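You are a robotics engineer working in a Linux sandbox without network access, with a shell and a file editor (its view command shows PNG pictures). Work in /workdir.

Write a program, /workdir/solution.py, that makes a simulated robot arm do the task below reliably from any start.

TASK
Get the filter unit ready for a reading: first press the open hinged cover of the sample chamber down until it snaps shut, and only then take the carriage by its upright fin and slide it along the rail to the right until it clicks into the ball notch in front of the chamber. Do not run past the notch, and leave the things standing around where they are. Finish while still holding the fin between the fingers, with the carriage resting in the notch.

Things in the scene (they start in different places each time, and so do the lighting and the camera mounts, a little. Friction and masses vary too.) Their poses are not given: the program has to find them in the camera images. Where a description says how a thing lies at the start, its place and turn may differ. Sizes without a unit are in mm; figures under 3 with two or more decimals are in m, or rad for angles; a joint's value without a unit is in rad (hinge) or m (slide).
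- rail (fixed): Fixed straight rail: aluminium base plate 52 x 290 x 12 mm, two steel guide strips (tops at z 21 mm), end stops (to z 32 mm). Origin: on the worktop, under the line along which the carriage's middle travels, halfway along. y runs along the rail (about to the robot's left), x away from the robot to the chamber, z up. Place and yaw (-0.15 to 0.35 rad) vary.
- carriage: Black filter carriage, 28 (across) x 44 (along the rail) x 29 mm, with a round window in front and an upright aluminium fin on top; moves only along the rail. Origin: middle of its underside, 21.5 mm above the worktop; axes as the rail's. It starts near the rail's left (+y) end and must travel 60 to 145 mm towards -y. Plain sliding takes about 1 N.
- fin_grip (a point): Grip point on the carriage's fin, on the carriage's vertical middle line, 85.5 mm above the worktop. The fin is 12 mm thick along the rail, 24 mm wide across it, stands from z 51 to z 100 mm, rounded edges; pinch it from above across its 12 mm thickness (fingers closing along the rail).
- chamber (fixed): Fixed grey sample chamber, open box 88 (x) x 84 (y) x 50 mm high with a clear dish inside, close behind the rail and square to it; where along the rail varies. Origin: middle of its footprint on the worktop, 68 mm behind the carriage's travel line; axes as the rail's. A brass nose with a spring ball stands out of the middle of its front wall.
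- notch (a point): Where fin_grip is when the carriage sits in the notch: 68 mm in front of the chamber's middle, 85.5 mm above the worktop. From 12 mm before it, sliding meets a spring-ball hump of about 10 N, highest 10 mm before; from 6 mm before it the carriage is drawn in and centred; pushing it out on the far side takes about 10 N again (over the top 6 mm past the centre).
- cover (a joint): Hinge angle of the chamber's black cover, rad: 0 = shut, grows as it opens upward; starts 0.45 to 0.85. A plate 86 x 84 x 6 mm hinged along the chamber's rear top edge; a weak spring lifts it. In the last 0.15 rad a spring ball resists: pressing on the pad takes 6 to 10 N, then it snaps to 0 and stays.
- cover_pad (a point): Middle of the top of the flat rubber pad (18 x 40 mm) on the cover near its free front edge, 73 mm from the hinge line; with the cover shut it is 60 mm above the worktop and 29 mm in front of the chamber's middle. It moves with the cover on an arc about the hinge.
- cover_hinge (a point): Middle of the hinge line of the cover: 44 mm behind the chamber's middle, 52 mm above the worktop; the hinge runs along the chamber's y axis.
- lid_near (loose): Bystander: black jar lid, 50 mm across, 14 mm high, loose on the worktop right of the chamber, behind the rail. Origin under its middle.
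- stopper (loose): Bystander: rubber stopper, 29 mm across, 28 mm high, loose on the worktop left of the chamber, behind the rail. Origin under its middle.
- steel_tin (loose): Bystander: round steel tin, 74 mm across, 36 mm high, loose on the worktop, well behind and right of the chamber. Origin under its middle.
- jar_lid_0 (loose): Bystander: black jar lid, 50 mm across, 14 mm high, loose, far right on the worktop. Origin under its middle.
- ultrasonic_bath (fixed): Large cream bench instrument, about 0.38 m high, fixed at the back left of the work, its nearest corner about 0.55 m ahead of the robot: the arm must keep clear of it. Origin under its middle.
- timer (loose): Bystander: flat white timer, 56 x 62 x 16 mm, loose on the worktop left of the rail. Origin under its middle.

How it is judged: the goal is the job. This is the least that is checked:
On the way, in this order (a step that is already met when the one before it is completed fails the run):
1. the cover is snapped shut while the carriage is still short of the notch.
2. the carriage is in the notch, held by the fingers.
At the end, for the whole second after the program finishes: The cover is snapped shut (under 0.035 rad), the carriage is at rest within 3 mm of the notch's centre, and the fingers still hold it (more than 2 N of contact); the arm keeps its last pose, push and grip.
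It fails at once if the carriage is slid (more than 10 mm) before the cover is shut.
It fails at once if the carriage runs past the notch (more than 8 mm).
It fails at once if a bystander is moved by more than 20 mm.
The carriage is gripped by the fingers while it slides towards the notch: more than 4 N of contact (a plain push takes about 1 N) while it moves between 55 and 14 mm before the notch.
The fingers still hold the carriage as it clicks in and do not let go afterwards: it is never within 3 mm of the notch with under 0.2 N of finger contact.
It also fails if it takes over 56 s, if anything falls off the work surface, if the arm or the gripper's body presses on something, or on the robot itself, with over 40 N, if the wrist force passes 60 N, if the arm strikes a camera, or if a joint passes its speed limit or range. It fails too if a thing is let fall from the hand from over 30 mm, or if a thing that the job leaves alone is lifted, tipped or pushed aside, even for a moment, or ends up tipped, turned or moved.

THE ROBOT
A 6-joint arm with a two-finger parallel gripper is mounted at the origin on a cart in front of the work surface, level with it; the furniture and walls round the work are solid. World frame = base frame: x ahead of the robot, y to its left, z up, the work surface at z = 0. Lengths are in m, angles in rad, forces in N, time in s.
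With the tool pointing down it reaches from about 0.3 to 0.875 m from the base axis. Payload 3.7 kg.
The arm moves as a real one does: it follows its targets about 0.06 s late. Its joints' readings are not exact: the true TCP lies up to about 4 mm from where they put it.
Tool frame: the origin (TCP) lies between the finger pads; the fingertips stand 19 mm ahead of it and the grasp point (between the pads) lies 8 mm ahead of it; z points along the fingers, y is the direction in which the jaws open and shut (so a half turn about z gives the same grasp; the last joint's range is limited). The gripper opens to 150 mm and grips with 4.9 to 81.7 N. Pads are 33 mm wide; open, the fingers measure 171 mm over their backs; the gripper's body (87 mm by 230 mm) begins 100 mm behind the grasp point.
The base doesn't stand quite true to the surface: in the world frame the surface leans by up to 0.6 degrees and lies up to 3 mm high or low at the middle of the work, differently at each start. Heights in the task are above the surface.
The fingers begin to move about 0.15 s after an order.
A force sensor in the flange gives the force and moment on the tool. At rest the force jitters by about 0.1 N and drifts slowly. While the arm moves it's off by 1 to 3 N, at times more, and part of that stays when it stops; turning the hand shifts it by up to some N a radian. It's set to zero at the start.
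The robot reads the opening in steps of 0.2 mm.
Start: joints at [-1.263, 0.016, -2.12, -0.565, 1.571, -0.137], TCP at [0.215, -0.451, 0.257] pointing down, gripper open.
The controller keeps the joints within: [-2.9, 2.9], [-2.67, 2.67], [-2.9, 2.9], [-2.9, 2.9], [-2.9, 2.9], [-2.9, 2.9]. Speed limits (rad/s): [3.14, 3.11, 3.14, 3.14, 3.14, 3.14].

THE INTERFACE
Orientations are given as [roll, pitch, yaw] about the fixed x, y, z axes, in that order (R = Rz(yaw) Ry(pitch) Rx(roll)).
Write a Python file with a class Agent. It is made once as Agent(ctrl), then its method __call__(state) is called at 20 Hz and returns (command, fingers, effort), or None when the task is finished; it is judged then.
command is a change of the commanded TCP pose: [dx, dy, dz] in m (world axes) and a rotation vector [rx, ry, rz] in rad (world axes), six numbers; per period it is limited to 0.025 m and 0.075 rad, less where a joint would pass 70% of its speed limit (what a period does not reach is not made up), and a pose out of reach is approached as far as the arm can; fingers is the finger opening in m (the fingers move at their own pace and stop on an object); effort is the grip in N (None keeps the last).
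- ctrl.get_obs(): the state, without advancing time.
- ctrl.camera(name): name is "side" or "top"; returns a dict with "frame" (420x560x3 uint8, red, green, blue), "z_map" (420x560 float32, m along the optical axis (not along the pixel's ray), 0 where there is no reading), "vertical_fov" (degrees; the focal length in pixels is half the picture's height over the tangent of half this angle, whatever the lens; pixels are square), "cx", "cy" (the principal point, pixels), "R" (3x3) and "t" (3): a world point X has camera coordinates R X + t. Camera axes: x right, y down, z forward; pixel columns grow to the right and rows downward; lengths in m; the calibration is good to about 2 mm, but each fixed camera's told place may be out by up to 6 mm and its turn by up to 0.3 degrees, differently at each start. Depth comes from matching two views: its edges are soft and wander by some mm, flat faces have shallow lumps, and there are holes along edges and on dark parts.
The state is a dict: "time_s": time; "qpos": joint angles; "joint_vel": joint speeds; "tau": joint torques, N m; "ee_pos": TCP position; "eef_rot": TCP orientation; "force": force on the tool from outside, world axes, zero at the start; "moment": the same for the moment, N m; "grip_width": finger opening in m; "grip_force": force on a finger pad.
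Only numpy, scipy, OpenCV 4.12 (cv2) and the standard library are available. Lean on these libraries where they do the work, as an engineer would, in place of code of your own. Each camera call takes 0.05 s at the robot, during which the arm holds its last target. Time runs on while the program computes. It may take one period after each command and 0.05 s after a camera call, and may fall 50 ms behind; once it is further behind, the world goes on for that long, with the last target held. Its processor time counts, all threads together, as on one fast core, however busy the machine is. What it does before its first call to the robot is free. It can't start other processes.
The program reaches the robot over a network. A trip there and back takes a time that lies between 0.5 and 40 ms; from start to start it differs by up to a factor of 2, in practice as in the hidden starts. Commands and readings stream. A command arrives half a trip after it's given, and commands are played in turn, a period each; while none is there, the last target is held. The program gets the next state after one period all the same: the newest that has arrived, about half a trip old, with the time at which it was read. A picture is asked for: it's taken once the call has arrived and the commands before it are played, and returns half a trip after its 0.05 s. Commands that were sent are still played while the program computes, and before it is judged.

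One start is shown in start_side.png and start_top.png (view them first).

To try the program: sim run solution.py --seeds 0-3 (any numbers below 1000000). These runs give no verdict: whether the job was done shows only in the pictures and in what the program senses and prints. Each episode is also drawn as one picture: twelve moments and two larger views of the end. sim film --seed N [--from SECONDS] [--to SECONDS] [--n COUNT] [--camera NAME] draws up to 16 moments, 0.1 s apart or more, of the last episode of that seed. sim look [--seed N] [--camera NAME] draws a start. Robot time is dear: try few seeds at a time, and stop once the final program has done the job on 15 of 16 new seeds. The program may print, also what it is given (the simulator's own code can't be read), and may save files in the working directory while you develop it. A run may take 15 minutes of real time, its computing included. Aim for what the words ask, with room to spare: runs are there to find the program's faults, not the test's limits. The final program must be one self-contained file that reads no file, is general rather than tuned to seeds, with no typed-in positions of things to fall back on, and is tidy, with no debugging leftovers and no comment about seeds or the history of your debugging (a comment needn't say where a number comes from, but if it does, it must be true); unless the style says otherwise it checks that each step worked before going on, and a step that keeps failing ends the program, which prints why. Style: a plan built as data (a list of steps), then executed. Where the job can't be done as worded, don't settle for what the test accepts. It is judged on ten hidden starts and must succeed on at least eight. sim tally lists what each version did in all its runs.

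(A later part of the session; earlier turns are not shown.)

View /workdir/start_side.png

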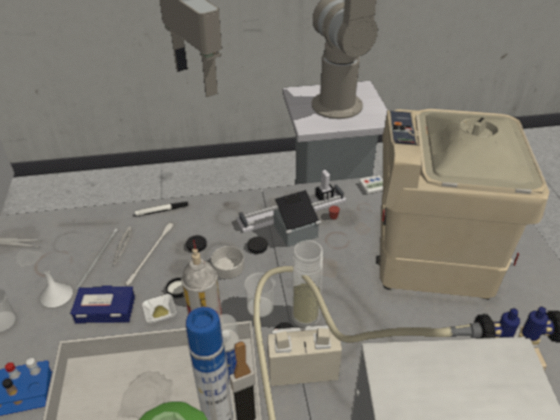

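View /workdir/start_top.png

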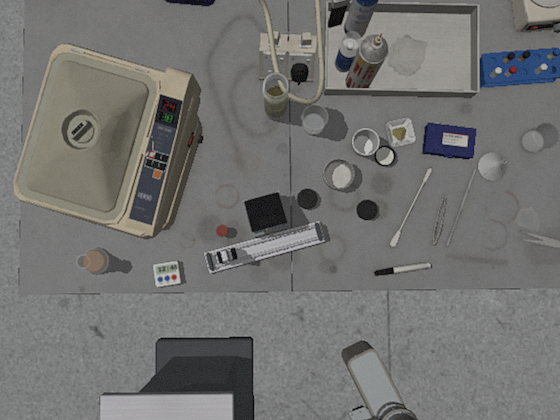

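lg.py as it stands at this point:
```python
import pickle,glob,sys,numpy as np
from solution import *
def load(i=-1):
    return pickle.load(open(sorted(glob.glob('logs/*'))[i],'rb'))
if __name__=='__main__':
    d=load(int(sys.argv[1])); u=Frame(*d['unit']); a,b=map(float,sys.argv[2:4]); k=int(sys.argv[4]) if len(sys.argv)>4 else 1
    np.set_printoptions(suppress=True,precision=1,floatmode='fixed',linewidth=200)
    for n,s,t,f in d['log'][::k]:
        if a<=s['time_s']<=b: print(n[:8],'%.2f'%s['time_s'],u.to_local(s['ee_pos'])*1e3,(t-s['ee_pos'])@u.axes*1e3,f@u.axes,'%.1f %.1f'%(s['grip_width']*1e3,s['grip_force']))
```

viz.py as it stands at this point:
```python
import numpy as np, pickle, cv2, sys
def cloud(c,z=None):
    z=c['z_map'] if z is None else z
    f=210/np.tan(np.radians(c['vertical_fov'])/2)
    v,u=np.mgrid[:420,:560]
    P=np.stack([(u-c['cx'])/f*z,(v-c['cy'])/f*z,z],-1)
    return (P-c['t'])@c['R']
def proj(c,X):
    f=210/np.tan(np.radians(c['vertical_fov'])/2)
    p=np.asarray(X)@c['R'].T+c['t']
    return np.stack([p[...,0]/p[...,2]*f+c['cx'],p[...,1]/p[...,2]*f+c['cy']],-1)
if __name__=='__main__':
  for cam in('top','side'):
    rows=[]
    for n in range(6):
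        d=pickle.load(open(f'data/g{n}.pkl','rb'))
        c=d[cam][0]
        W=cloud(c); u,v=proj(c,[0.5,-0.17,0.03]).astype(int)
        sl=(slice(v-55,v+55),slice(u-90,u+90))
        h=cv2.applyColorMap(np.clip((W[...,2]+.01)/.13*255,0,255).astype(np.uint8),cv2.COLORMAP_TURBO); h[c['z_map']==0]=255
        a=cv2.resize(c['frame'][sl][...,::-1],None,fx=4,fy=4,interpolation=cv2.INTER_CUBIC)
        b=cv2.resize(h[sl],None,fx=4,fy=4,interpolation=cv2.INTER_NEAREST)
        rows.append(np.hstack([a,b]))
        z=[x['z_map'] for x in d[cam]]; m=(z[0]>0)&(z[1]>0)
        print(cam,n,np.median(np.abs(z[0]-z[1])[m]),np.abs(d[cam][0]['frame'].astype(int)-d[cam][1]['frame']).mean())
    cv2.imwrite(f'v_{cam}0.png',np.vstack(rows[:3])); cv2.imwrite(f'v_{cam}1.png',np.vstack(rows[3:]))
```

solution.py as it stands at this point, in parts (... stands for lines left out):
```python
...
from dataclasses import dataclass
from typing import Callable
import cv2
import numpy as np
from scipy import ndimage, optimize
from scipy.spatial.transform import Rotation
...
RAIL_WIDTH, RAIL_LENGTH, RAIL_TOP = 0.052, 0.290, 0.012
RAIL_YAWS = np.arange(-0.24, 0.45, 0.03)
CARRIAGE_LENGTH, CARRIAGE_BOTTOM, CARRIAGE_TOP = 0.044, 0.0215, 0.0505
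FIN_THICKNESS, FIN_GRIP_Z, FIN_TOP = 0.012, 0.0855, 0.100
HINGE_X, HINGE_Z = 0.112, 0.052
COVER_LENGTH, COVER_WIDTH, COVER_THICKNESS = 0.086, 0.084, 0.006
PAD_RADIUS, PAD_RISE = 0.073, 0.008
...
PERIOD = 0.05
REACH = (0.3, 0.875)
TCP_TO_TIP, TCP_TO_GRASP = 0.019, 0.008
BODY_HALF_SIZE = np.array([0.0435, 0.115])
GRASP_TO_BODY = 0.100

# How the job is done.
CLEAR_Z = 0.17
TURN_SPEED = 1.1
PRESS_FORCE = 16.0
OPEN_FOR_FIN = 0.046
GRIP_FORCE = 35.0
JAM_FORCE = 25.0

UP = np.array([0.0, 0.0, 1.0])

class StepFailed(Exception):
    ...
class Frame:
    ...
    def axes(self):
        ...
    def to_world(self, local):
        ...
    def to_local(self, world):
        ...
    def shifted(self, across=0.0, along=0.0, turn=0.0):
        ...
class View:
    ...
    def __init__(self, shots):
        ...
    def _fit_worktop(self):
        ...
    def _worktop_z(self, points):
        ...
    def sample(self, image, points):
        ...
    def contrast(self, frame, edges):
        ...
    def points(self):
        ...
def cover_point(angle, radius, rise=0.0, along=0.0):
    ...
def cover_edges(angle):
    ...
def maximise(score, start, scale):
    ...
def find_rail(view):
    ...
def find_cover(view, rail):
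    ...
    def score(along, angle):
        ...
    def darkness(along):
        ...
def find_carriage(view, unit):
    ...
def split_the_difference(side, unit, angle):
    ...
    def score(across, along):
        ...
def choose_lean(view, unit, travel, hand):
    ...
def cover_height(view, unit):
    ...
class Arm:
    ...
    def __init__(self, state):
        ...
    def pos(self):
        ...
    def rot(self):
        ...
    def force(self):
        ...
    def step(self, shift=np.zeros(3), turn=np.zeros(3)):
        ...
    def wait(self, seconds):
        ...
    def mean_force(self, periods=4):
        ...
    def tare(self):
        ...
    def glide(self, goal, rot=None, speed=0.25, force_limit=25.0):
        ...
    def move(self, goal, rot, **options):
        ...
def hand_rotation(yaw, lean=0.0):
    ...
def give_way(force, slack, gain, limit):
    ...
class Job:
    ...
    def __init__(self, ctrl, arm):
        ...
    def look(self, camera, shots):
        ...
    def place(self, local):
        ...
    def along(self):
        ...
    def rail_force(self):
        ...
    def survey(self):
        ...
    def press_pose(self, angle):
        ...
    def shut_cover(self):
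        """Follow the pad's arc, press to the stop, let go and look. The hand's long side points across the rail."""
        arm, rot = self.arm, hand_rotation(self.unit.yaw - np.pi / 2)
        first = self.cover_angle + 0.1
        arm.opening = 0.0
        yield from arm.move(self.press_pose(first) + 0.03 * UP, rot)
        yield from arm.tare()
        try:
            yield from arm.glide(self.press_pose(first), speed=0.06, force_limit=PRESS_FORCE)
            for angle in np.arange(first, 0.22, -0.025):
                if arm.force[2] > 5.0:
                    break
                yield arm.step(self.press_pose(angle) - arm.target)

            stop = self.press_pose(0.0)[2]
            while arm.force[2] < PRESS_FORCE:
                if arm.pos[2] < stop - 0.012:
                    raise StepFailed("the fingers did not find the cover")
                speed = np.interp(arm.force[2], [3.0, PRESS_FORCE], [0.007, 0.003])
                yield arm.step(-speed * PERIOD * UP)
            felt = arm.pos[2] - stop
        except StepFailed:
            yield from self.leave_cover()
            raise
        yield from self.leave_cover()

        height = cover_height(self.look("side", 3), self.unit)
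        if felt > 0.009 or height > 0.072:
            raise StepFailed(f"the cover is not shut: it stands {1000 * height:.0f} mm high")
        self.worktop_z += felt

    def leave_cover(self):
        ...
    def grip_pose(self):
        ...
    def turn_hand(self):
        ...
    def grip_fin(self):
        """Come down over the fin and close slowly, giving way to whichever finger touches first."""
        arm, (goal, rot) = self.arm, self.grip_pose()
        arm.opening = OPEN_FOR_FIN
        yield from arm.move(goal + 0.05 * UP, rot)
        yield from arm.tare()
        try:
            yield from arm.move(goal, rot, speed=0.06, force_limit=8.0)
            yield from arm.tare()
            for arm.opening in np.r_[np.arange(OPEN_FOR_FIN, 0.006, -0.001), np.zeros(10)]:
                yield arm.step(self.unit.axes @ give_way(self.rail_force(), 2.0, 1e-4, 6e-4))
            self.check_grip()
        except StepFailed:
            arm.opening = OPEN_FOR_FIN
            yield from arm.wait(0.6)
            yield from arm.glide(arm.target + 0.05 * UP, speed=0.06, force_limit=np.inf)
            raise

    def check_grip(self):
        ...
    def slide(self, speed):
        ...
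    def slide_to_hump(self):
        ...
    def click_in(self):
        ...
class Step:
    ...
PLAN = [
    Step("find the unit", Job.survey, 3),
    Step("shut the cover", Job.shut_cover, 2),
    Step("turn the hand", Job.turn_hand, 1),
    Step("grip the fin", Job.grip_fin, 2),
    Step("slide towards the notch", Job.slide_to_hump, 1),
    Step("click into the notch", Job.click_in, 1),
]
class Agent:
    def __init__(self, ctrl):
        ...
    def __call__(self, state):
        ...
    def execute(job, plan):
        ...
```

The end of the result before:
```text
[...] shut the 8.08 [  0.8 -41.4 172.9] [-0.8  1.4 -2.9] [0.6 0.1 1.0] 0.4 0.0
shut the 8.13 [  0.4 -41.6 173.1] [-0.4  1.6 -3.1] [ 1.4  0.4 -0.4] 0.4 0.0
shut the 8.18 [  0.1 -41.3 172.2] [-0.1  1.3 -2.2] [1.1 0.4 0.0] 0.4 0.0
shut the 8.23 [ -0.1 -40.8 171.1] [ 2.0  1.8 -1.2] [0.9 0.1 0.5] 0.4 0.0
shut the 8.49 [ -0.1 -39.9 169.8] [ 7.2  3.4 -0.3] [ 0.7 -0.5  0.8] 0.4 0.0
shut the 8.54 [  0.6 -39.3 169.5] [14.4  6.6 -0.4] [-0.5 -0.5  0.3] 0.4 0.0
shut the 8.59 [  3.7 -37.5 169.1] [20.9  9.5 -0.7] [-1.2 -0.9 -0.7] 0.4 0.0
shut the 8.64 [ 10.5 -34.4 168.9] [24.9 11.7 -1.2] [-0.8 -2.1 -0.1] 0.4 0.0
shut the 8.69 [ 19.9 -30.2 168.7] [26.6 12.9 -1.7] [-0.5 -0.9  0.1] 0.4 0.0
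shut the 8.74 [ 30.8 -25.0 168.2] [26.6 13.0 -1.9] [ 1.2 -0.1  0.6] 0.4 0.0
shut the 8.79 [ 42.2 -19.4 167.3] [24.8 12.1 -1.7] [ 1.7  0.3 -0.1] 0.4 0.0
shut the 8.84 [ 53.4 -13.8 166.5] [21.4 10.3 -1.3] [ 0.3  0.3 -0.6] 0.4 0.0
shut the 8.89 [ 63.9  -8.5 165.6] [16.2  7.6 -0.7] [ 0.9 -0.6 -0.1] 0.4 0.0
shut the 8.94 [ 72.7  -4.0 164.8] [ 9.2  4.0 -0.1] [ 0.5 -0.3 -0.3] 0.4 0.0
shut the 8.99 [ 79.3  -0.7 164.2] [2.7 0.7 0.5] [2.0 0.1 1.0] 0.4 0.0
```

```bash
cd /workdir; python3 lg.py -1 10.8 13.2; cat > t2.py <<'E'
from lg import *
from viz import proj
d=load(); u=Frame(*d['unit']); print([n for n,_ in d['shots']])
T=[]
for sl in (slice(5,8),slice(8,11),slice(11,14)):
    sh=[r for _,r in d['shots'][sl]]; v=View(sh)
    x,y,z=u.to_local(v.points()).T
    print([round(1e3*np.median(z[(abs(x-a)<.004)&(abs(y)<.025)]),1) for a in np.arange(.025,.12,.01)])
    U,V=proj(sh[0],u.to_world([.05,0,.05])).astype(int)
    T.append(cv2.resize(sh[0]['frame'][V-40:V+40,U-40:U+40,::-1],None,fx=6,fy=6,interpolation=cv2.INTER_CUBIC))
cv2.imwrite('a.png',np.hstack(T))
E
python3 t2.py; sim film --seed 0 --from 5 --to 7.6 --n 4 --camera side
```

View /workdir/a.png

```text
shut the 10.84 [ 66.4  -0.1 124.3] [-3.4  0.1 -3.2] [ 0.3 -0.4  0.1] 0.4 0.0
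shut the 10.89 [ 64.9  -0.1 123.0] [-3.3  0.1 -3.3] [ 0.7 -0.4  0.5] 0.4 0.0
shut the 10.94 [ 63.5  -0.1 121.8] [-3.2  0.1 -3.5] [ 0.6 -0.4 -0.3] 0.4 0.0
shut the 10.99 [ 62.1  -0.1 120.6] [-3.2  0.1 -3.7] [ 0.4 -0.0 -0.3] 0.4 0.0
shut the 11.04 [ 60.8  -0.2 119.5] [-3.2  0.2 -4.0] [ 0.6 -0.4  0.2] 0.4 0.0
shut the 11.09 [ 59.6  -0.2 118.4] [-3.2  0.2 -4.4] [ 0.4 -0.6 -0.1] 0.4 0.0
shut the 11.14 [ 58.4  -0.3 117.3] [-3.2  0.3 -4.8] [-0.5 -0.5  0.5] 0.4 0.0
shut the 11.19 [ 57.1  -0.3 116.0] [-3.2  0.3 -5.0] [-0.3  0.1 -0.1] 0.4 0.0
shut the 11.24 [ 55.9  -0.3 114.4] [-3.1  0.3 -5.0] [ 0.1 -0.0 -0.1] 0.4 0.0
shut the 11.29 [ 54.6  -0.2 112.6] [-2.9  0.2 -4.8] [-0.3 -0.6  0.0] 0.4 0.0
shut the 11.34 [ 53.4  -0.2 110.8] [-2.8  0.2 -4.6] [-0.2  0.1 -0.2] 0.4 0.0
shut the 11.39 [ 52.2  -0.2 109.1] [-2.6  0.2 -4.4] [ 0.2 -0.2  0.4] 0.4 0.0
shut the 11.44 [ 51.0  -0.2 107.3] [-2.5  0.2 -4.3] [ 0.4 -0.7 -0.6] 0.4 0.0
shut the 11.49 [ 50.0  -0.2 105.6] [-2.4  0.2 -4.3] [-0.0  0.1 -0.6] 0.4 0.0
shut the 11.54 [ 48.9  -0.1 103.9] [-2.3  0.1 -4.3] [ 0.5 -0.4 -0.2] 0.4 0.0
shut the 11.59 [ 48.0  -0.2 102.2] [-2.2  0.2 -4.3] [0.1 0.2 0.7] 0.4 0.0
shut the 11.64 [ 47.0  -0.2 100.5] [-2.1  0.2 -4.3] [-0.0 -0.6  1.3] 0.4 0.0
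shut the 11.69 [46.1 -0.2 98.8] [-1.2  0.2 -2.9] [ 0.1 -0.7  0.9] 0.4 0.0
shut the 11.74 [45.2 -0.1 97.1] [-0.3  0.1 -1.6] [ 0.7 -1.2  0.2] 0.4 0.0
shut the 11.79 [44.5  0.0 95.6] [ 0.5 -0.0 -0.5] [ 0.2 -0.2 -0.6] 0.4 0.0
shut the 11.84 [44.4  0.1 95.1] [ 0.5 -0.1 -0.3] [ 0.3 -0.4 -0.0] 0.4 0.0
shut the 11.89 [44.6 -0.0 95.0] [ 0.3  0.0 -0.6] [ 1.0 -0.4 -0.1] 0.4 0.0
shut the 11.94 [44.8 -0.1 95.0] [ 0.2  0.1 -0.9] [0.6 0.3 0.2] 0.4 0.0
shut the 11.99 [44.9 -0.2 94.9] [ 0.0  0.2 -1.1] [-0.6  0.5  1.5] 0.4 0.7
shut the 12.04 [45.0 -0.2 94.7] [-0.0  0.2 -1.3] [-1.6  0.5  2.2] 0.4 1.1
shut the 12.09 [45.1 -0.3 94.5] [-0.1  0.3 -1.4] [-2.8  1.3  4.0] 0.4 1.9
shut the 12.14 [45.1 -0.3 94.2] [-0.2  0.3 -1.5] [-5.2  1.7  6.0] 0.4 3.1
shut the 12.19 [45.1 -0.4 94.0] [-0.2  0.4 -1.5] [-7.4  2.3  9.0] 0.4 4.5
shut the 12.24 [45.1 -0.4 93.9] [-0.2  0.4 -1.6] [-9.1  3.2 11.2] 0.4 5.6
shut the 12.29 [45.1 -0.4 93.7] [-0.2  0.4 -1.7] [-10.7   3.8  13.1] 0.4 6.5
shut the 12.34 [45.1 -0.4 93.7] [-0.2  0.4 -1.8] [-11.0   4.1  13.6] 0.4 6.7
shut the 12.39 [45.1 -0.4 93.5] [-0.1  0.4 -1.8] [-10.7   3.6  13.0] 0.4 6.4
shut the 12.44 [45.0 -0.5 93.3] [-0.1  0.5 -1.8] [-12.1   4.3  14.5] 0.4 7.1
shut the 12.49 [45.0 -0.5 93.2] [-0.1  0.5 -1.2] [-12.8   4.6  16.1] 0.4 7.8
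shut the 12.54 [45.0 -0.5 93.1] [-0.1  0.5  0.1] [-13.2   4.6  16.6] 0.4 8.3
shut the 12.59 [45.0 -0.5 93.1] [-0.1  0.5  2.0] [-13.1   4.5  15.8] 0.4 7.8
shut the 12.64 [44.9 -0.4 93.3] [0.0 0.4 4.3] [-6.2  1.8  9.4] 0.4 4.6
shut the 12.69 [44.8 -0.2 93.9] [0.2 0.2 6.2] [ 0.6 -0.2  0.2] 0.4 0.3
shut the 12.74 [44.5  0.0 95.3] [ 0.5 -0.0  7.6] [ 0.1 -0.2 -0.2] 0.4 0.0
shut the 12.79 [44.3  0.1 97.5] [ 0.6 -0.1  8.0] [-0.1  0.4 -1.0] 0.4 0.0
shut the 12.84 [ 44.4   0.1 100.6] [ 0.5 -0.1  7.3] [-0.4 -0.2 -0.3] 0.4 0.0
shut the 12.89 [ 44.7  -0.1 103.9] [0.2 0.1 5.9] [-0.3 -0.6 -0.5] 0.4 0.0
shut the 12.94 [ 45.0  -0.2 107.1] [-0.1  0.2  4.0] [ 0.1 -0.5 -0.3] 0.4 0.0
shut the 12.99 [ 45.2  -0.3 109.7] [-0.3  0.3  1.8] [ 0.2 -0.8  0.0] 0.4 0.0
shut the 13.04 [ 45.3  -0.4 111.6] [-1.5 -0.5  1.3] [ 0.4 -0.3  0.3] 0.4 0.0
shut the 13.09 [ 45.4  -0.4 112.6] [-4.3 -3.1  4.1] [ 0.5  0.2 -0.2] 0.4 0.0
shut the 13.14 [ 44.8  -0.6 113.2] [-8.1 -6.7  9.0] [ 1.4  0.2 -0.7] 0.4 0.0
shut the 13.19 [ 42.6  -2.0 114.9] [-11.2 -10.0  14.2] [ 1.4  1.2 -1.1] 0.4 0.0
['top', 'top', 'top', 'top', 'top', 'side', 'side', 'side', 'side', 'side', 'side', 'side', 'side', 'side']
[np.float64(nan), np.float64(105.9), np.float64(108.4), np.float64(112.5), np.float64(107.7), np.float64(96.7), np.float64(85.1), np.float64(74.2), np.float64(61.9), np.float64(29.3)]
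[np.float64(375.5), np.float64(74.5), np.float64(72.5), np.float64(70.0), np.float64(68.1), np.float64(66.3), np.float64(64.7), np.float64(62.2), np.float64(294.3), np.float64(22.4)]
[np.float64(374.3), np.float64(71.5), np.float64(72.0), np.float64(69.3), np.float64(67.8), np.float64(66.8), np.float64(66.6), np.float64(62.4), np.float64(59.1), np.float64(20.6)]
picture: /workdir/pics/part_0_0.png
numpy/_core/fromnumeric.py:3860: RuntimeWarning: Mean of empty slice.
  return _methods._mean(a, axis=axis, dtype=dtype,
numpy/_core/_methods.py:144: RuntimeWarning: invalid value encountered in scalar divide
  ret = ret.dtype.type(ret / rcount)
```

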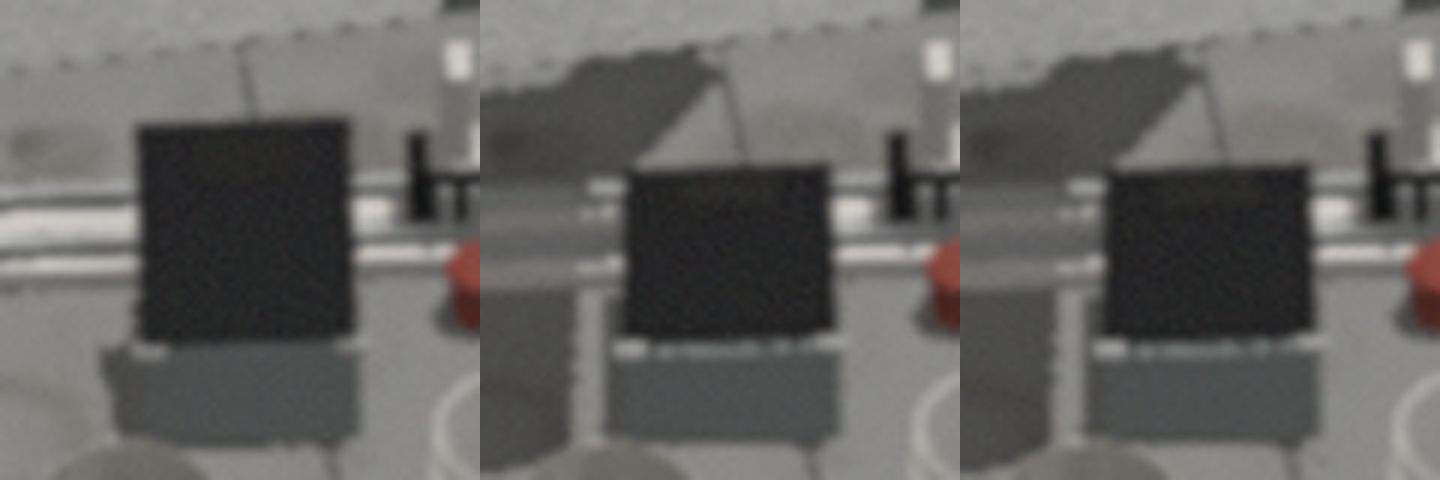

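```bash
cd /workdir; python3 - <<'E'
s=open('solution.py').read()
a=s.index("            for angle in np.arange(first, 0.22"); b=s.index("        except StepFailed:\n            yield from self.leave_cover()")
s=s[:a]+'''            angle = first
            while arm.force[2] < PRESS_FORCE:
                if angle < -0.17:
                    raise StepFailed("the fingers did not find the cover")
                free_speed = np.interp(angle, [0.22, 0.4], [0.008, 0.04])
                speed = np.interp(arm.force[2], [3.0, 6.0], [free_speed, 0.004])
                lower = angle - speed * PERIOD / PAD_RADIUS
                sideways = give_way(arm.force, 1.5, 2e-5, 3e-4) * [1, 1, 0]
                yield arm.step(self.press_pose(lower) - self.press_pose(angle) + sideways)
                angle = lower
            felt = arm.pos[2] - self.press_pose(0.0)[2]
'''+s[b:]
s=s.replace("PRESS_FORCE = 16.0","PRESS_FORCE = 20.0")
open('solution.py','w').write(s)
E
cat solution.py tail.py > dev.py; sim run dev.py --seeds 0-0; python3 lg.py -1 6 40 2
```

```text
seed 0: ran (16.61 s, 0.23 s of it while the program computed)
  peaks (forces smoothed over 0.04 s; joint_speed as a share of its limit): {'wrist_N': 21.42, 'joint_speed': 0.24}
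  printed:
    'shut the cover' failed (try 1 of 2): the cover is not shut: it stands 67 mm high
    'shut the cover' failed (try 2 of 2): the cover is not shut: it stands 66 mm high
    Stopping: could not shut the cover.
    logs/1799224307_1162_858.pkl unit 0.5233 -0.3146 -0.146 angle 0.84 travel 0.0859 lean 0 z 0.0000 end -0.0409 F [-0.2  0.5 -0. ] grip 0.0004 0.0
seed 0 drawn, picture: /workdir/pics/film_8_0.png
1 run
shut the 6.08 [46.5 -0.1 99.1] [-1.0  0.1 -2.1] [1.8 0.9 0.6] 0.4 0.4
shut the 6.18 [45.7 -0.1 97.5] [-0.8  0.1 -1.8] [1.7 0.3 1.3] 0.4 0.4
shut the 6.28 [45.2 -0.1 96.3] [-0.7  0.1 -1.5] [1.4 0.2 0.7] 0.4 0.4
shut the 6.38 [44.7 -0.1 95.3] [-0.5  0.1 -1.3] [2.0 0.3 1.1] 0.4 0.4
shut the 6.48 [44.5 -0.1 94.6] [-0.6  0.2 -1.4] [2.0 0.6 2.4] 0.4 1.0
shut the 6.58 [44.5 -0.2 94.3] [-0.8  0.2 -1.6] [1.1 1.6 5.6] 0.4 2.5
shut the 6.68 [44.4 -0.2 94.0] [-0.9  0.3 -1.7] [0.9 2.0 7.1] 0.4 3.4
shut the 6.78 [44.4 -0.2 93.9] [-1.1  0.3 -1.9] [-0.2  2.6  8.5] 0.4 4.0
shut the 6.88 [44.4 -0.2 93.7] [-1.2  0.4 -2.2] [-0.9  3.1 10.0] 0.4 4.8
shut the 6.98 [44.4 -0.2 93.7] [-1.4  0.5 -2.5] [-1.7  3.4 11.8] 0.4 5.6
shut the 7.08 [44.4 -0.3 93.6] [-1.5  0.6 -2.8] [-2.1  3.6 13.2] 0.4 6.5
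shut the 7.18 [44.3 -0.2 93.4] [-1.7  0.7 -3.0] [-3.5  4.1 15.3] 0.4 7.4
shut the 7.28 [44.3 -0.2 93.4] [-1.9  0.8 -3.3] [-3.3  4.2 16.6] 0.4 8.1
shut the 7.38 [44.3 -0.2 93.3] [-2.1  0.9 -3.6] [-3.6  3.8 17.9] 0.4 8.8
shut the 7.48 [44.3 -0.2 93.2] [-2.3  1.0 -4.0] [-4.0  4.3 19.1] 0.4 9.5
shut the 7.58 [44.2 -0.2 93.2] [-2.4  1.0 -3.6] [-4.1  4.3 20.6] 0.4 10.1
shut the 7.68 [44.2 -0.2 93.1] [-2.4  1.0 -0.4] [-3.6  3.9 20.8] 0.4 10.2
shut the 7.78 [43.7  0.0 93.7] [-1.9  0.8  4.0] [ 5.6 -0.3  4.0] 0.4 2.1
shut the 7.88 [41.0  1.1 95.0] [ 0.8 -0.2  8.0] [ 1.0  0.3 -0.0] 0.4 0.0
shut the 7.98 [ 40.6   1.2 100.2] [ 1.2 -0.4  7.1] [ 0.3 -0.2 -0.5] 0.4 0.0
shut the 8.08 [ 41.6   0.7 106.4] [0.3 0.1 2.6] [1.1 0.8 0.1] 0.4 0.0
shut the 8.18 [ 42.0   0.5 109.7] [-3.8 -3.2  4.6] [ 1.2  0.4 -0.0] 0.4 0.0
shut the 8.28 [ 39.3  -1.4 112.3] [-10.1 -10.0  15.1] [ 2.3  1.3 -1.6] 0.4 0.0
shut the 8.38 [ 30.8  -9.0 123.0] [-12.8 -13.4  20.7] [ 0.7  0.6 -0.3] 0.4 0.0
shut the 8.48 [ 20.1 -20.4 140.4] [-12.4 -12.2  18.5] [ 0.7 -0.2  0.7] 0.4 0.0
shut the 8.58 [  9.6 -31.7 157.8] [-8.6 -7.3 10.8] [ 0.7  0.1 -0.8] 0.4 0.0
shut the 8.68 [  1.9 -39.6 169.8] [-1.9 -0.4  0.2] [ 0.3 -1.0  0.1] 0.4 0.0
shut the 8.78 [ -0.3 -41.4 172.5] [ 0.3  1.4 -2.5] [ 1.9  0.9 -0.3] 0.4 0.0
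shut the 8.88 [ -0.4 -40.9 170.9] [ 2.3  1.8 -1.0] [ 0.9  0.4 -0.5] 0.4 0.0
shut the 9.19 [  0.8 -39.5 169.7] [14.2  6.8 -0.7] [-0.5 -1.6  0.4] 0.4 0.0
shut the 9.29 [ 11.0 -34.7 169.5] [24.4 12.0 -1.8] [-0.0 -0.9 -0.7] 0.4 0.0
shut the 9.39 [ 31.1 -25.3 168.6] [26.2 13.2 -2.3] [-1.1 -0.7  0.9] 0.4 0.0
shut the 9.49 [ 53.8 -14.0 166.9] [21.0 10.5 -1.7] [-0.2  0.3  0.5] 0.4 0.0
shut the 9.59 [ 73.1  -4.2 165.3] [ 8.8  4.2 -0.5] [3.1 0.4 0.7] 0.4 0.0
shut the 9.69 [ 83.1   0.9 164.3] [-1.2 -0.9  0.5] [ 2.5  0.6 -0.1] 0.4 0.0
shut the 9.79 [ 83.0   1.1 163.8] [-1.0 -1.1  0.9] [ 0.4  0.0 -0.1] 0.4 0.0
shut the 9.89 [ 82.0   0.5 164.2] [-0.1 -0.5  0.5] [ 0.4 -0.4  0.1] 0.4 0.0
shut the 9.99 [ 81.9   0.0 164.8] [ 0.1 -0.0 -0.0] [ 0.6 -0.0  0.2] 0.4 0.0
shut the 10.09 [ 81.9  -0.1 164.9] [ 0.1  0.1 -0.2] [ 0.7 -0.1  0.3] 0.4 0.0
shut the 10.19 [ 81.9  -0.1 164.9] [ 0.1  0.1 -1.7] [0.4 0.3 0.1] 0.4 0.0
shut the 10.29 [ 81.7  -0.1 164.6] [ 0.2  0.1 -5.2] [ 0.3 -0.3  0.2] 0.4 0.0
shut the 10.39 [ 82.1  -0.2 162.2] [-0.2  0.2 -8.0] [ 0.2  0.5 -0.1] 0.4 0.0
shut the 10.49 [ 82.0  -0.2 156.3] [-0.0  0.2 -8.1] [ 0.5 -0.2  0.1] 0.4 0.0
shut the 10.59 [ 81.7  -0.1 149.5] [ 0.2  0.1 -7.0] [0.6 0.4 0.6] 0.4 0.0
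shut the 10.69 [ 81.7  -0.0 143.2] [ 0.3  0.0 -5.4] [1.0 0.2 0.8] 0.4 0.0
shut the 10.79 [ 81.7  -0.1 138.1] [ 0.3  0.1 -3.1] [-0.5 -0.7  0.2] 0.4 0.0
shut the 10.89 [ 81.7  -0.1 135.0] [-1.6  0.1 -1.3] [0.4 0.1 0.3] 0.4 0.0
shut the 10.99 [ 81.2  -0.1 134.0] [-4.8  0.1 -2.5] [ 0.8  0.4 -0.0] 0.4 0.0
shut the 11.09 [ 77.2   0.1 131.2] [-4.3 -0.1 -2.1] [ 0.6 -0.4 -0.3] 0.4 0.0
shut the 11.19 [ 73.1   0.2 128.8] [-3.6 -0.2 -2.2] [-0.1  0.5 -0.5] 0.4 0.0
shut the 11.29 [ 69.8  -0.0 126.9] [-3.7  0.0 -3.0] [-0.0 -0.2 -0.2] 0.4 0.0
shut the 11.39 [ 66.6  -0.1 124.5] [-3.6  0.1 -3.5] [0.5 0.1 0.1] 0.4 0.0
shut the 11.49 [ 63.5  -0.1 121.7] [-3.5  0.1 -3.7] [ 0.3  0.4 -0.9] 0.4 0.0
shut the 11.59 [ 60.5  -0.2 119.2] [-3.4  0.2 -4.4] [0.4 0.6 0.4] 0.4 0.0
shut the 11.69 [ 57.9  -0.3 116.8] [-3.4  0.3 -5.3] [ 0.5 -0.4  0.8] 0.4 0.0
shut the 11.79 [ 55.1  -0.3 113.4] [-3.2  0.3 -5.3] [ 0.7  0.0 -0.2] 0.4 0.0
shut the 11.89 [ 52.4  -0.2 109.5] [-2.8  0.2 -4.9] [ 1.4 -0.5 -0.4] 0.4 0.0
shut the 11.99 [ 50.0  -0.2 105.7] [-2.1  0.2 -4.0] [ 0.7  0.2 -0.0] 0.4 0.0
shut the 12.09 [ 48.0  -0.1 102.3] [-1.4  0.1 -2.9] [0.9 0.5 0.1] 0.4 0.0
shut the 12.19 [ 46.7  -0.1 100.0] [-1.1  0.1 -2.3] [ 0.5  0.1 -0.2] 0.4 0.0
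shut the 12.29 [45.9 -0.1 98.2] [-0.9  0.1 -1.9] [0.0 0.5 0.0] 0.4 0.0
shut the 12.39 [45.2 -0.2 96.9] [-0.7  0.2 -1.6] [0.1 0.4 0.2] 0.4 0.0
shut the 12.49 [44.7 -0.1 95.7] [-0.6  0.1 -1.3] [0.5 0.7 0.4] 0.4 0.0
shut the 12.59 [44.3 -0.2 94.9] [-0.5  0.2 -1.3] [0.9 0.7 0.7] 0.4 0.4
shut the 12.69 [44.3 -0.2 94.6] [-0.8  0.2 -1.7] [0.3 1.3 2.9] 0.4 1.4
shut the 12.79 [44.2 -0.2 94.2] [-1.0  0.3 -1.8] [-0.4  2.7  6.4] 0.4 3.1
shut the 12.89 [44.2 -0.3 94.0] [-1.1  0.3 -1.9] [-0.7  2.3  7.5] 0.4 3.6
shut the 12.99 [44.1 -0.3 93.8] [-1.2  0.4 -2.2] [-1.2  2.5  9.2] 0.4 4.3
shut the 13.09 [44.1 -0.3 93.7] [-1.4  0.5 -2.4] [-2.0  3.3 10.6] 0.4 5.2
shut the 13.19 [44.1 -0.3 93.6] [-1.5  0.6 -2.7] [-2.6  3.5 12.3] 0.4 6.0
shut the 13.29 [44.1 -0.3 93.5] [-1.7  0.7 -3.0] [-3.6  3.5 13.9] 0.4 6.8
shut the 13.39 [44.1 -0.3 93.4] [-1.9  0.8 -3.3] [-3.7  3.7 15.4] 0.4 7.5
shut the 13.49 [44.0 -0.3 93.3] [-2.2  0.9 -3.6] [-4.7  4.0 16.6] 0.4 8.2
shut the 13.59 [44.0 -0.3 93.3] [-2.4  1.0 -4.0] [-4.4  4.0 17.7] 0.4 8.8
shut the 13.69 [44.0 -0.3 93.2] [-2.6  1.1 -4.3] [-4.3  4.3 19.2] 0.4 9.4
shut the 13.79 [44.0 -0.3 93.2] [-2.8  1.1 -3.9] [-4.8  4.0 20.2] 0.4 10.0
shut the 13.89 [43.9 -0.3 93.1] [-2.7  1.1 -0.7] [-3.8  4.0 20.2] 0.4 10.1
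shut the 13.99 [43.4 -0.0 93.7] [-2.2  0.8  3.7] [ 4.2 -1.0  5.1] 0.4 2.1
shut the 14.09 [40.7  1.0 95.0] [ 0.5 -0.2  7.7] [-0.3  0.2 -0.5] 0.4 0.0
shut the 14.19 [ 40.2   1.2 100.1] [ 1.0 -0.4  6.9] [ 0.2 -0.0 -0.7] 0.4 0.0
shut the 14.29 [ 41.1   0.8 106.2] [0.1 0.1 2.5] [ 0.3  0.6 -0.2] 0.4 0.0
shut the 14.39 [ 41.5   0.5 109.5] [-3.9 -3.3  4.6] [ 0.7  0.2 -0.4] 0.4 0.0
shut the 14.49 [ 38.8  -1.4 112.0] [-10.0 -10.1  15.1] [ 1.5  1.6 -1.4] 0.4 0.0
shut the 14.59 [ 30.4  -9.0 122.8] [-12.6 -13.4  20.7] [ 1.1  1.3 -1.8] 0.4 0.0
shut the 14.69 [ 19.8 -20.4 140.3] [-12.3 -12.2  18.5] [ 0.5  0.2 -0.6] 0.4 0.0
shut the 14.79 [  9.5 -31.7 157.7] [-8.5 -7.3 10.8] [ 0.2 -0.4  0.8] 0.4 0.0
shut the 14.89 [  1.8 -39.5 169.7] [-1.8 -0.5  0.3] [-0.6 -1.1  0.3] 0.4 0.0
shut the 14.99 [ -0.2 -41.5 172.5] [ 0.2  1.5 -2.5] [ 0.6  0.8 -0.3] 0.4 0.0
shut the 15.09 [ -0.4 -40.9 170.9] [ 0.4  0.9 -0.9] [-0.2  0.5 -0.0] 0.4 0.0
```

```bash
cd /workdir; cat > t2.py <<'E'
from lg import *
from viz import proj
d=load(); u=Frame(*d['unit'])
top=View([r for _,r in d['shots'][:5]]); u0,a0=find_cover(top,find_rail(top)); us=Frame(2*u.x-u0.x,2*u.y-u0.y,u.yaw); print(u0,us)
T=[]
for sl,angs in ((slice(5,8),[a0]),(slice(8,11),[0,.15])):
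    sh=[r for _,r in d['shots'][sl]]; v=View(sh); print(v.plane)
    x,y,z=us.to_local(v.points()).T
    print('table',np.median(z[(abs(x-.15)<.02)&(abs(y)<.05)]),np.median(z[(abs(x+.06)<.02)&(abs(y)<.15)]))
    k=10; im=cv2.resize(np.clip(v.grey*2,0,255).astype(np.uint8),None,fx=k,fy=k,interpolation=cv2.INTER_CUBIC); im=cv2.cvtColor(im,cv2.COLOR_GRAY2BGR)
    def P(p):
        w=us.to_world(np.array(p,float)); w=w+v._worktop_z(w)[...,None]*UP
        return ((proj(sh[0],w)+.5)*k-.5).round().astype(np.int32)
    for a,col in zip(angs,((0,255,0),(0,0,255))):
        cv2.polylines(im,[P([cover_point(a,R,.006,y) for R,y in((0,-.042),(.086,-.042),(.086,.042),(0,.042))])],1,col)
    cv2.polylines(im,[P([[.112,-.042,0],[.112,.042,0]])],0,(255,0,0))
    U,V=P([.06,0,.05]); T.append(im[V-350:V+350,U-350:U+350])
cv2.imwrite('a.png',np.hstack(T))
E
python3 t2.py; sim film --seed 0 --from 7.4 --to 7.5 --n 1 --camera side
```

View /workdir/a.png

View /workdir/pics/part_0_0.png

```text
Frame(x=np.float64(0.5270029240717493), y=np.float64(-0.3158241403236803), yaw=np.float64(-0.145986270904541)) Frame(x=np.float64(0.5196109908543034), y=np.float64(-0.31333353364015243), yaw=np.float64(-0.145986270904541))
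[-0.00310596  0.00684659  0.00247944]
table 0.004529074117285828 0.0012829377808489316
[-0.00372121  0.00705871  0.00287794]
table 0.0046953592058121855 0.007252695530638216
picture: /workdir/pics/part_1_0.png
```

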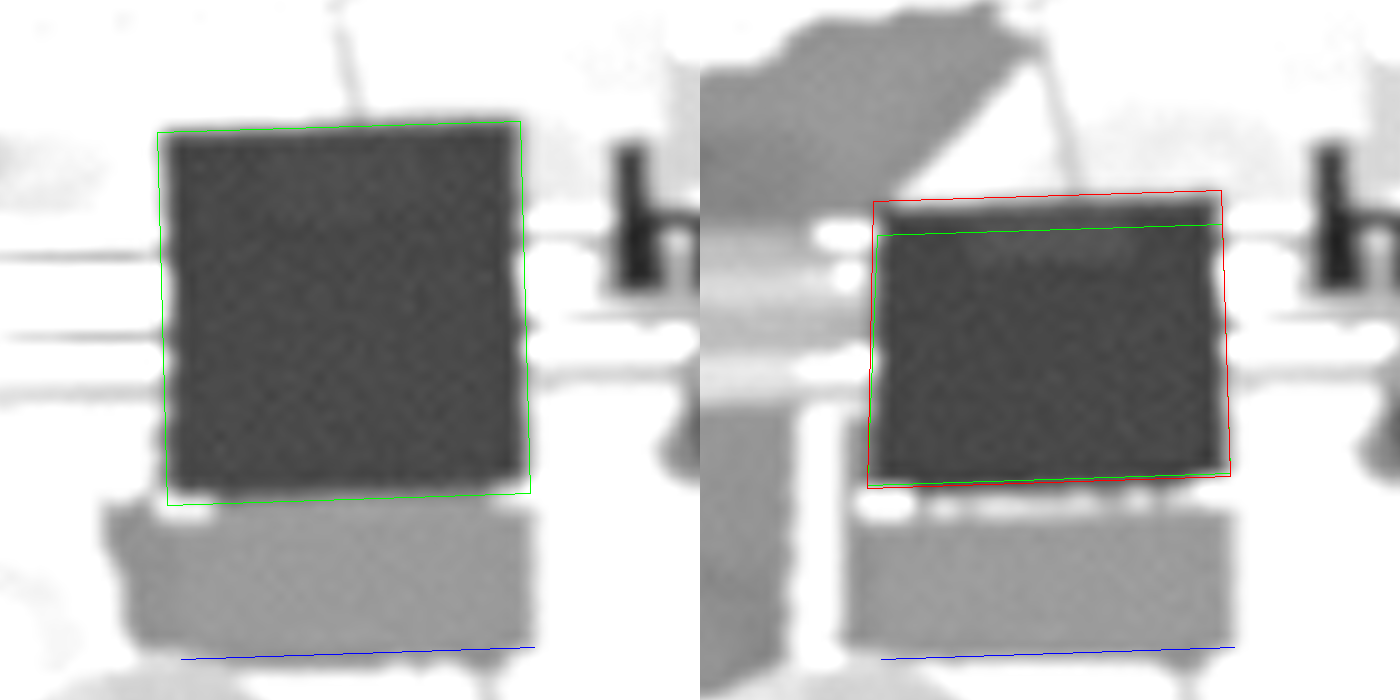

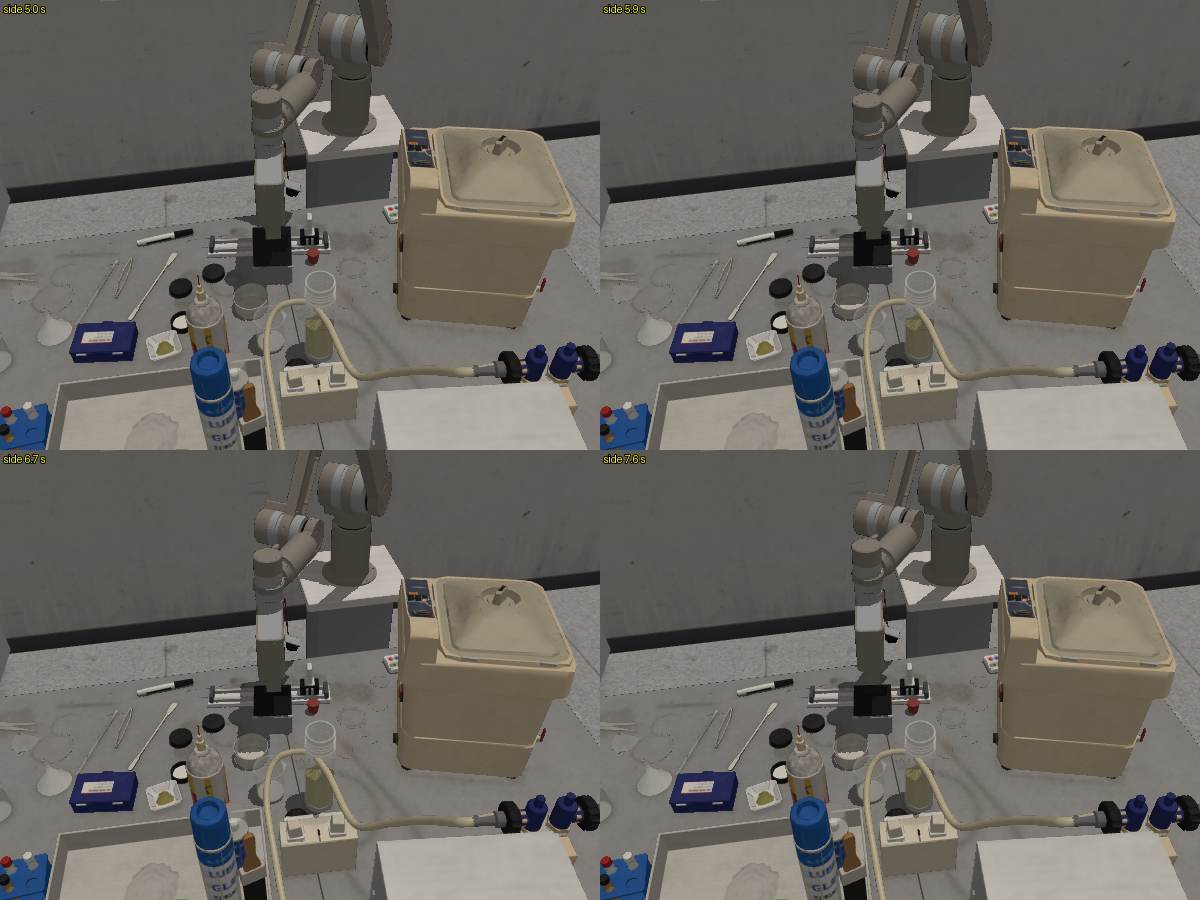

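```bash
cd /workdir; cat > t3.py <<'E'
from lg import *
d=load(); u=Frame(*d['unit'])
np.set_printoptions(suppress=True,precision=3,floatmode='fixed',linewidth=200)
m0=np.mean([s['moment'] for n,s,t,f in d['log'] if 3.6<s['time_s']<3.9],0)
for n,s,t,f in d['log'][::2]:
    if 4.6<s['time_s']<7.9: print('%.2f'%s['time_s'],u.to_local(s['ee_pos'])*1e3,f@u.axes,(s['moment']-m0)@u.axes,s['eef_rot'],round(s['grip_force'],2))
E
python3 t3.py
```

```text
4.68 [ 81.784   0.007 136.172] [ 0.435 -0.546  0.594] [-0.009 -0.030 -0.016] [ 3.140 -0.000 -1.717] 0.0
4.78 [ 81.755  -0.022 134.488] [ 1.061  0.109 -0.167] [ 0.007 -0.066  0.004] [ 3.141 -0.000 -1.717] 0.0
4.88 [ 79.503  -0.207 132.800] [ 1.925 -0.189  0.648] [-0.011 -0.188 -0.019] [ 3.142 -0.001 -1.717] 0.18
4.98 [ 74.983   0.014 129.949] [2.016 0.082 0.256] [-0.010 -0.148 -0.014] [ 3.140 -0.000 -1.717] 0.2
5.08 [ 71.496  -0.038 127.925] [1.829 0.078 0.088] [ 0.013 -0.165  0.002] [ 3.141 -0.000 -1.717] 0.22
5.18 [ 68.331  -0.131 125.779] [ 1.647 -0.684  0.310] [-0.029 -0.180 -0.012] [ 3.141 -0.001 -1.717] 0.24
5.28 [ 65.144  -0.154 123.159] [ 2.281 -0.122  0.213] [ 0.014 -0.206 -0.008] [ 3.142 -0.001 -1.717] 0.27
5.38 [ 62.092  -0.151 120.498] [1.894 0.652 0.759] [ 0.002 -0.212 -0.018] [-3.141 -0.001 -1.717] 0.29
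5.48 [ 59.307  -0.228 118.132] [ 1.831 -0.087  0.655] [ 0.020 -0.210  0.002] [-3.140 -0.002 -1.717] 0.3
5.58 [ 56.664  -0.287 115.282] [1.630 0.080 1.028] [ 0.004 -0.232 -0.013] [-3.140 -0.002 -1.717] 0.33
5.68 [ 53.939  -0.246 111.545] [2.332 0.210 1.355] [-0.022 -0.230 -0.001] [-3.140 -0.002 -1.717] 0.36
5.78 [ 51.376  -0.177 107.673] [ 2.127 -0.374  1.207] [ 0.015 -0.243 -0.001] [-3.141 -0.001 -1.717] 0.38
5.88 [ 49.136  -0.107 103.993] [ 2.244 -0.350  1.403] [-0.019 -0.242 -0.003] [-3.142 -0.001 -1.717] 0.4
5.98 [ 47.515  -0.071 101.090] [1.853 0.335 1.380] [-0.006 -0.220  0.004] [ 3.141 -0.001 -1.717] 0.36
6.08 [46.510 -0.086 99.067] [1.786 0.856 0.558] [ 0.026 -0.200  0.009] [ 3.141 -0.001 -1.717] 0.38
6.18 [45.744 -0.093 97.507] [1.738 0.297 1.277] [ 0.005 -0.212  0.009] [ 3.142 -0.001 -1.717] 0.38
6.28 [45.184 -0.102 96.300] [1.354 0.150 0.749] [-0.003 -0.228 -0.005] [-3.142 -0.001 -1.717] 0.39
6.38 [44.728 -0.096 95.313] [1.989 0.286 1.054] [ 0.006 -0.206 -0.001] [-3.142 -0.001 -1.717] 0.4
6.48 [44.476 -0.134 94.630] [1.992 0.579 2.363] [ 0.091 -0.280 -0.005] [-3.141 -0.001 -1.717] 0.96
6.58 [44.466 -0.177 94.298] [1.067 1.604 5.581] [ 0.352  0.014 -0.007] [-3.140 -0.002 -1.717] 2.5
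6.68 [44.402 -0.215 94.032] [0.936 2.010 7.144] [ 0.462  0.132 -0.009] [-3.140 -0.002 -1.717] 3.35
6.78 [44.374 -0.232 93.873] [-0.185  2.645  8.496] [0.555 0.284 0.002] [-3.139 -0.002 -1.717] 3.99
6.88 [44.374 -0.239 93.744] [-0.884  3.061 10.001] [ 0.677  0.459 -0.012] [-3.139 -0.002 -1.716] 4.81
6.98 [44.358 -0.249 93.651] [-1.683  3.379 11.846] [ 0.740  0.673 -0.022] [-3.138 -0.003 -1.716] 5.64
7.08 [44.353 -0.256 93.555] [-2.121  3.563 13.201] [ 0.806  0.874 -0.022] [-3.138 -0.003 -1.716] 6.49
7.18 [44.329 -0.236 93.438] [-3.495  4.057 15.253] [ 0.894  1.091 -0.026] [-3.137 -0.003 -1.716] 7.36
7.28 [44.310 -0.236 93.364] [-3.322  4.250 16.576] [ 0.928  1.183 -0.014] [-3.137 -0.003 -1.716] 8.06
7.38 [44.283 -0.237 93.278] [-3.638  3.839 17.912] [ 0.939  1.305 -0.030] [-3.136 -0.004 -1.716] 8.76
7.48 [44.264 -0.238 93.220] [-3.982  4.263 19.131] [ 0.966  1.385 -0.034] [-3.135 -0.004 -1.716] 9.46
7.58 [44.249 -0.225 93.153] [-4.131  4.284 20.598] [ 0.998  1.476 -0.022] [-3.135 -0.004 -1.716] 10.14
7.68 [44.218 -0.208 93.112] [-3.635  3.886 20.776] [ 0.900  1.281 -0.020] [-3.134 -0.005 -1.716] 10.23
7.78 [43.684  0.045 93.725] [ 5.595 -0.264  3.997] [-0.273 -0.991 -0.003] [-3.136 -0.004 -1.716] 2.14
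7.88 [41.034  1.070 95.026] [ 0.982  0.261 -0.016] [ 0.002 -0.007 -0.005] [ 3.139  0.000 -1.717] 0.0
```

```bash
cd /workdir; cat > exp.py <<'E'

def probe(j,local,F,zmin):
    arm=j.arm; rot=hand_rotation(j.unit.yaw-np.pi/2); arm.opening=0.0
    yield from arm.move(j.place([local[0],local[1],.15]),rot)
    yield from arm.move(j.place(local),rot)
    yield from arm.tare(); first=None
    while arm.force[2]<F and arm.pos[2]>zmin:
        if first is None and arm.force[2]>3: first=arm.pos[2]
        yield arm.step(-.006*PERIOD*UP+give_way(arm.force,1.5,2e-5,3e-4)*[1,1,0])
    print('probe',local,first,arm.pos[2],arm.force@j.unit.axes,arm.state['time_s'])
    yield from arm.glide(j.place([local[0],local[1],.15]),force_limit=99)
def away(j):
    yield from j.arm.move(j.place([-.1,-.2,.2]),j.arm.target_rot)
    j.look('top',4); j.look('side',4)
def ex(j):
    try: yield from j.shut_cover()
    except StepFailed as e: print(e)
    yield from away(j)
    yield from probe(j,[-.06,0,.04],6,.0)
    yield from probe(j,[.05,0,.102],32,.07)
    yield from away(j)
PLAN=[PLAN[0],Step('exp',ex,1)]
E
cat solution.py exp.py tail.py > dev.py; sim run dev.py --seeds 0-0
cat > t2.py <<'E'
from lg import *
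from viz import proj
d=load(); u=Frame(*d['unit']); T=[]
S=[r for _,r in d['shots']]
for sl in (slice(11,15),slice(19,23),slice(15,19),slice(23,27)):
    sh=S[sl]; v=View(sh)
    x,y,z=u.to_local(v.points()).T
    print([int(1e3*np.nan_to_num(np.median(z[(abs(x-a)<.004)&(abs(y)<.025)]))) for a in np.arange(.025,.12,.01)])
    U,V=proj(sh[0],u.to_world([.05,0,.05])).astype(int)
    im=np.clip(np.mean([s['frame'] for s in sh],0)*1.5,0,255).astype(np.uint8)
    T.append(cv2.resize(im[V-35:V+35,U-35:U+35,::-1],None,fx=6,fy=6,interpolation=cv2.INTER_CUBIC))
cv2.imwrite('a.png',np.hstack(T))
E
python3 t2.py 2>/dev/null
```

View /workdir/a.png

```text
seed 0: ran (27.9 s, 0.31 s of it while the program computed)
  peaks (forces smoothed over 0.04 s; joint_speed as a share of its limit): {'wrist_N': 34.97, 'joint_speed': 0.25}
  printed:
    the cover is not shut: it stands 67 mm high
    probe [-0.06, 0, 0.04] None 0.023427715824649198 [-6.11616889  3.59681034 11.31617315] 16.8
    probe [0.05, 0, 0.102] 0.09391407591531459 0.08217986686084554 [-12.14027612   5.11967583  32.75971989] 23.65
    Done: the cover is shut and the carriage is held in the notch.
    logs/1799224442_1263_858.pkl unit 0.5233 -0.3146 -0.146 angle 0.84 travel 0.0859 lean 0 z 0.0000 end -0.2003 F [0.6 0.2 0.9] grip 0.0004 0.0
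seed 0 drawn, picture: /workdir/pics/film_9_0.png
1 run
[16, 46, 67, 67, 63, 62, 61, 61, 61, 55]
[16, 39, 56, 57, 56, 56, 57, 58, 59, 53]
[65, 68, 69, 68, 66, 65, 63, 60, 53, 22]
[53, 62, 61, 60, 60, 61, 58, 58, 52, 23]
```

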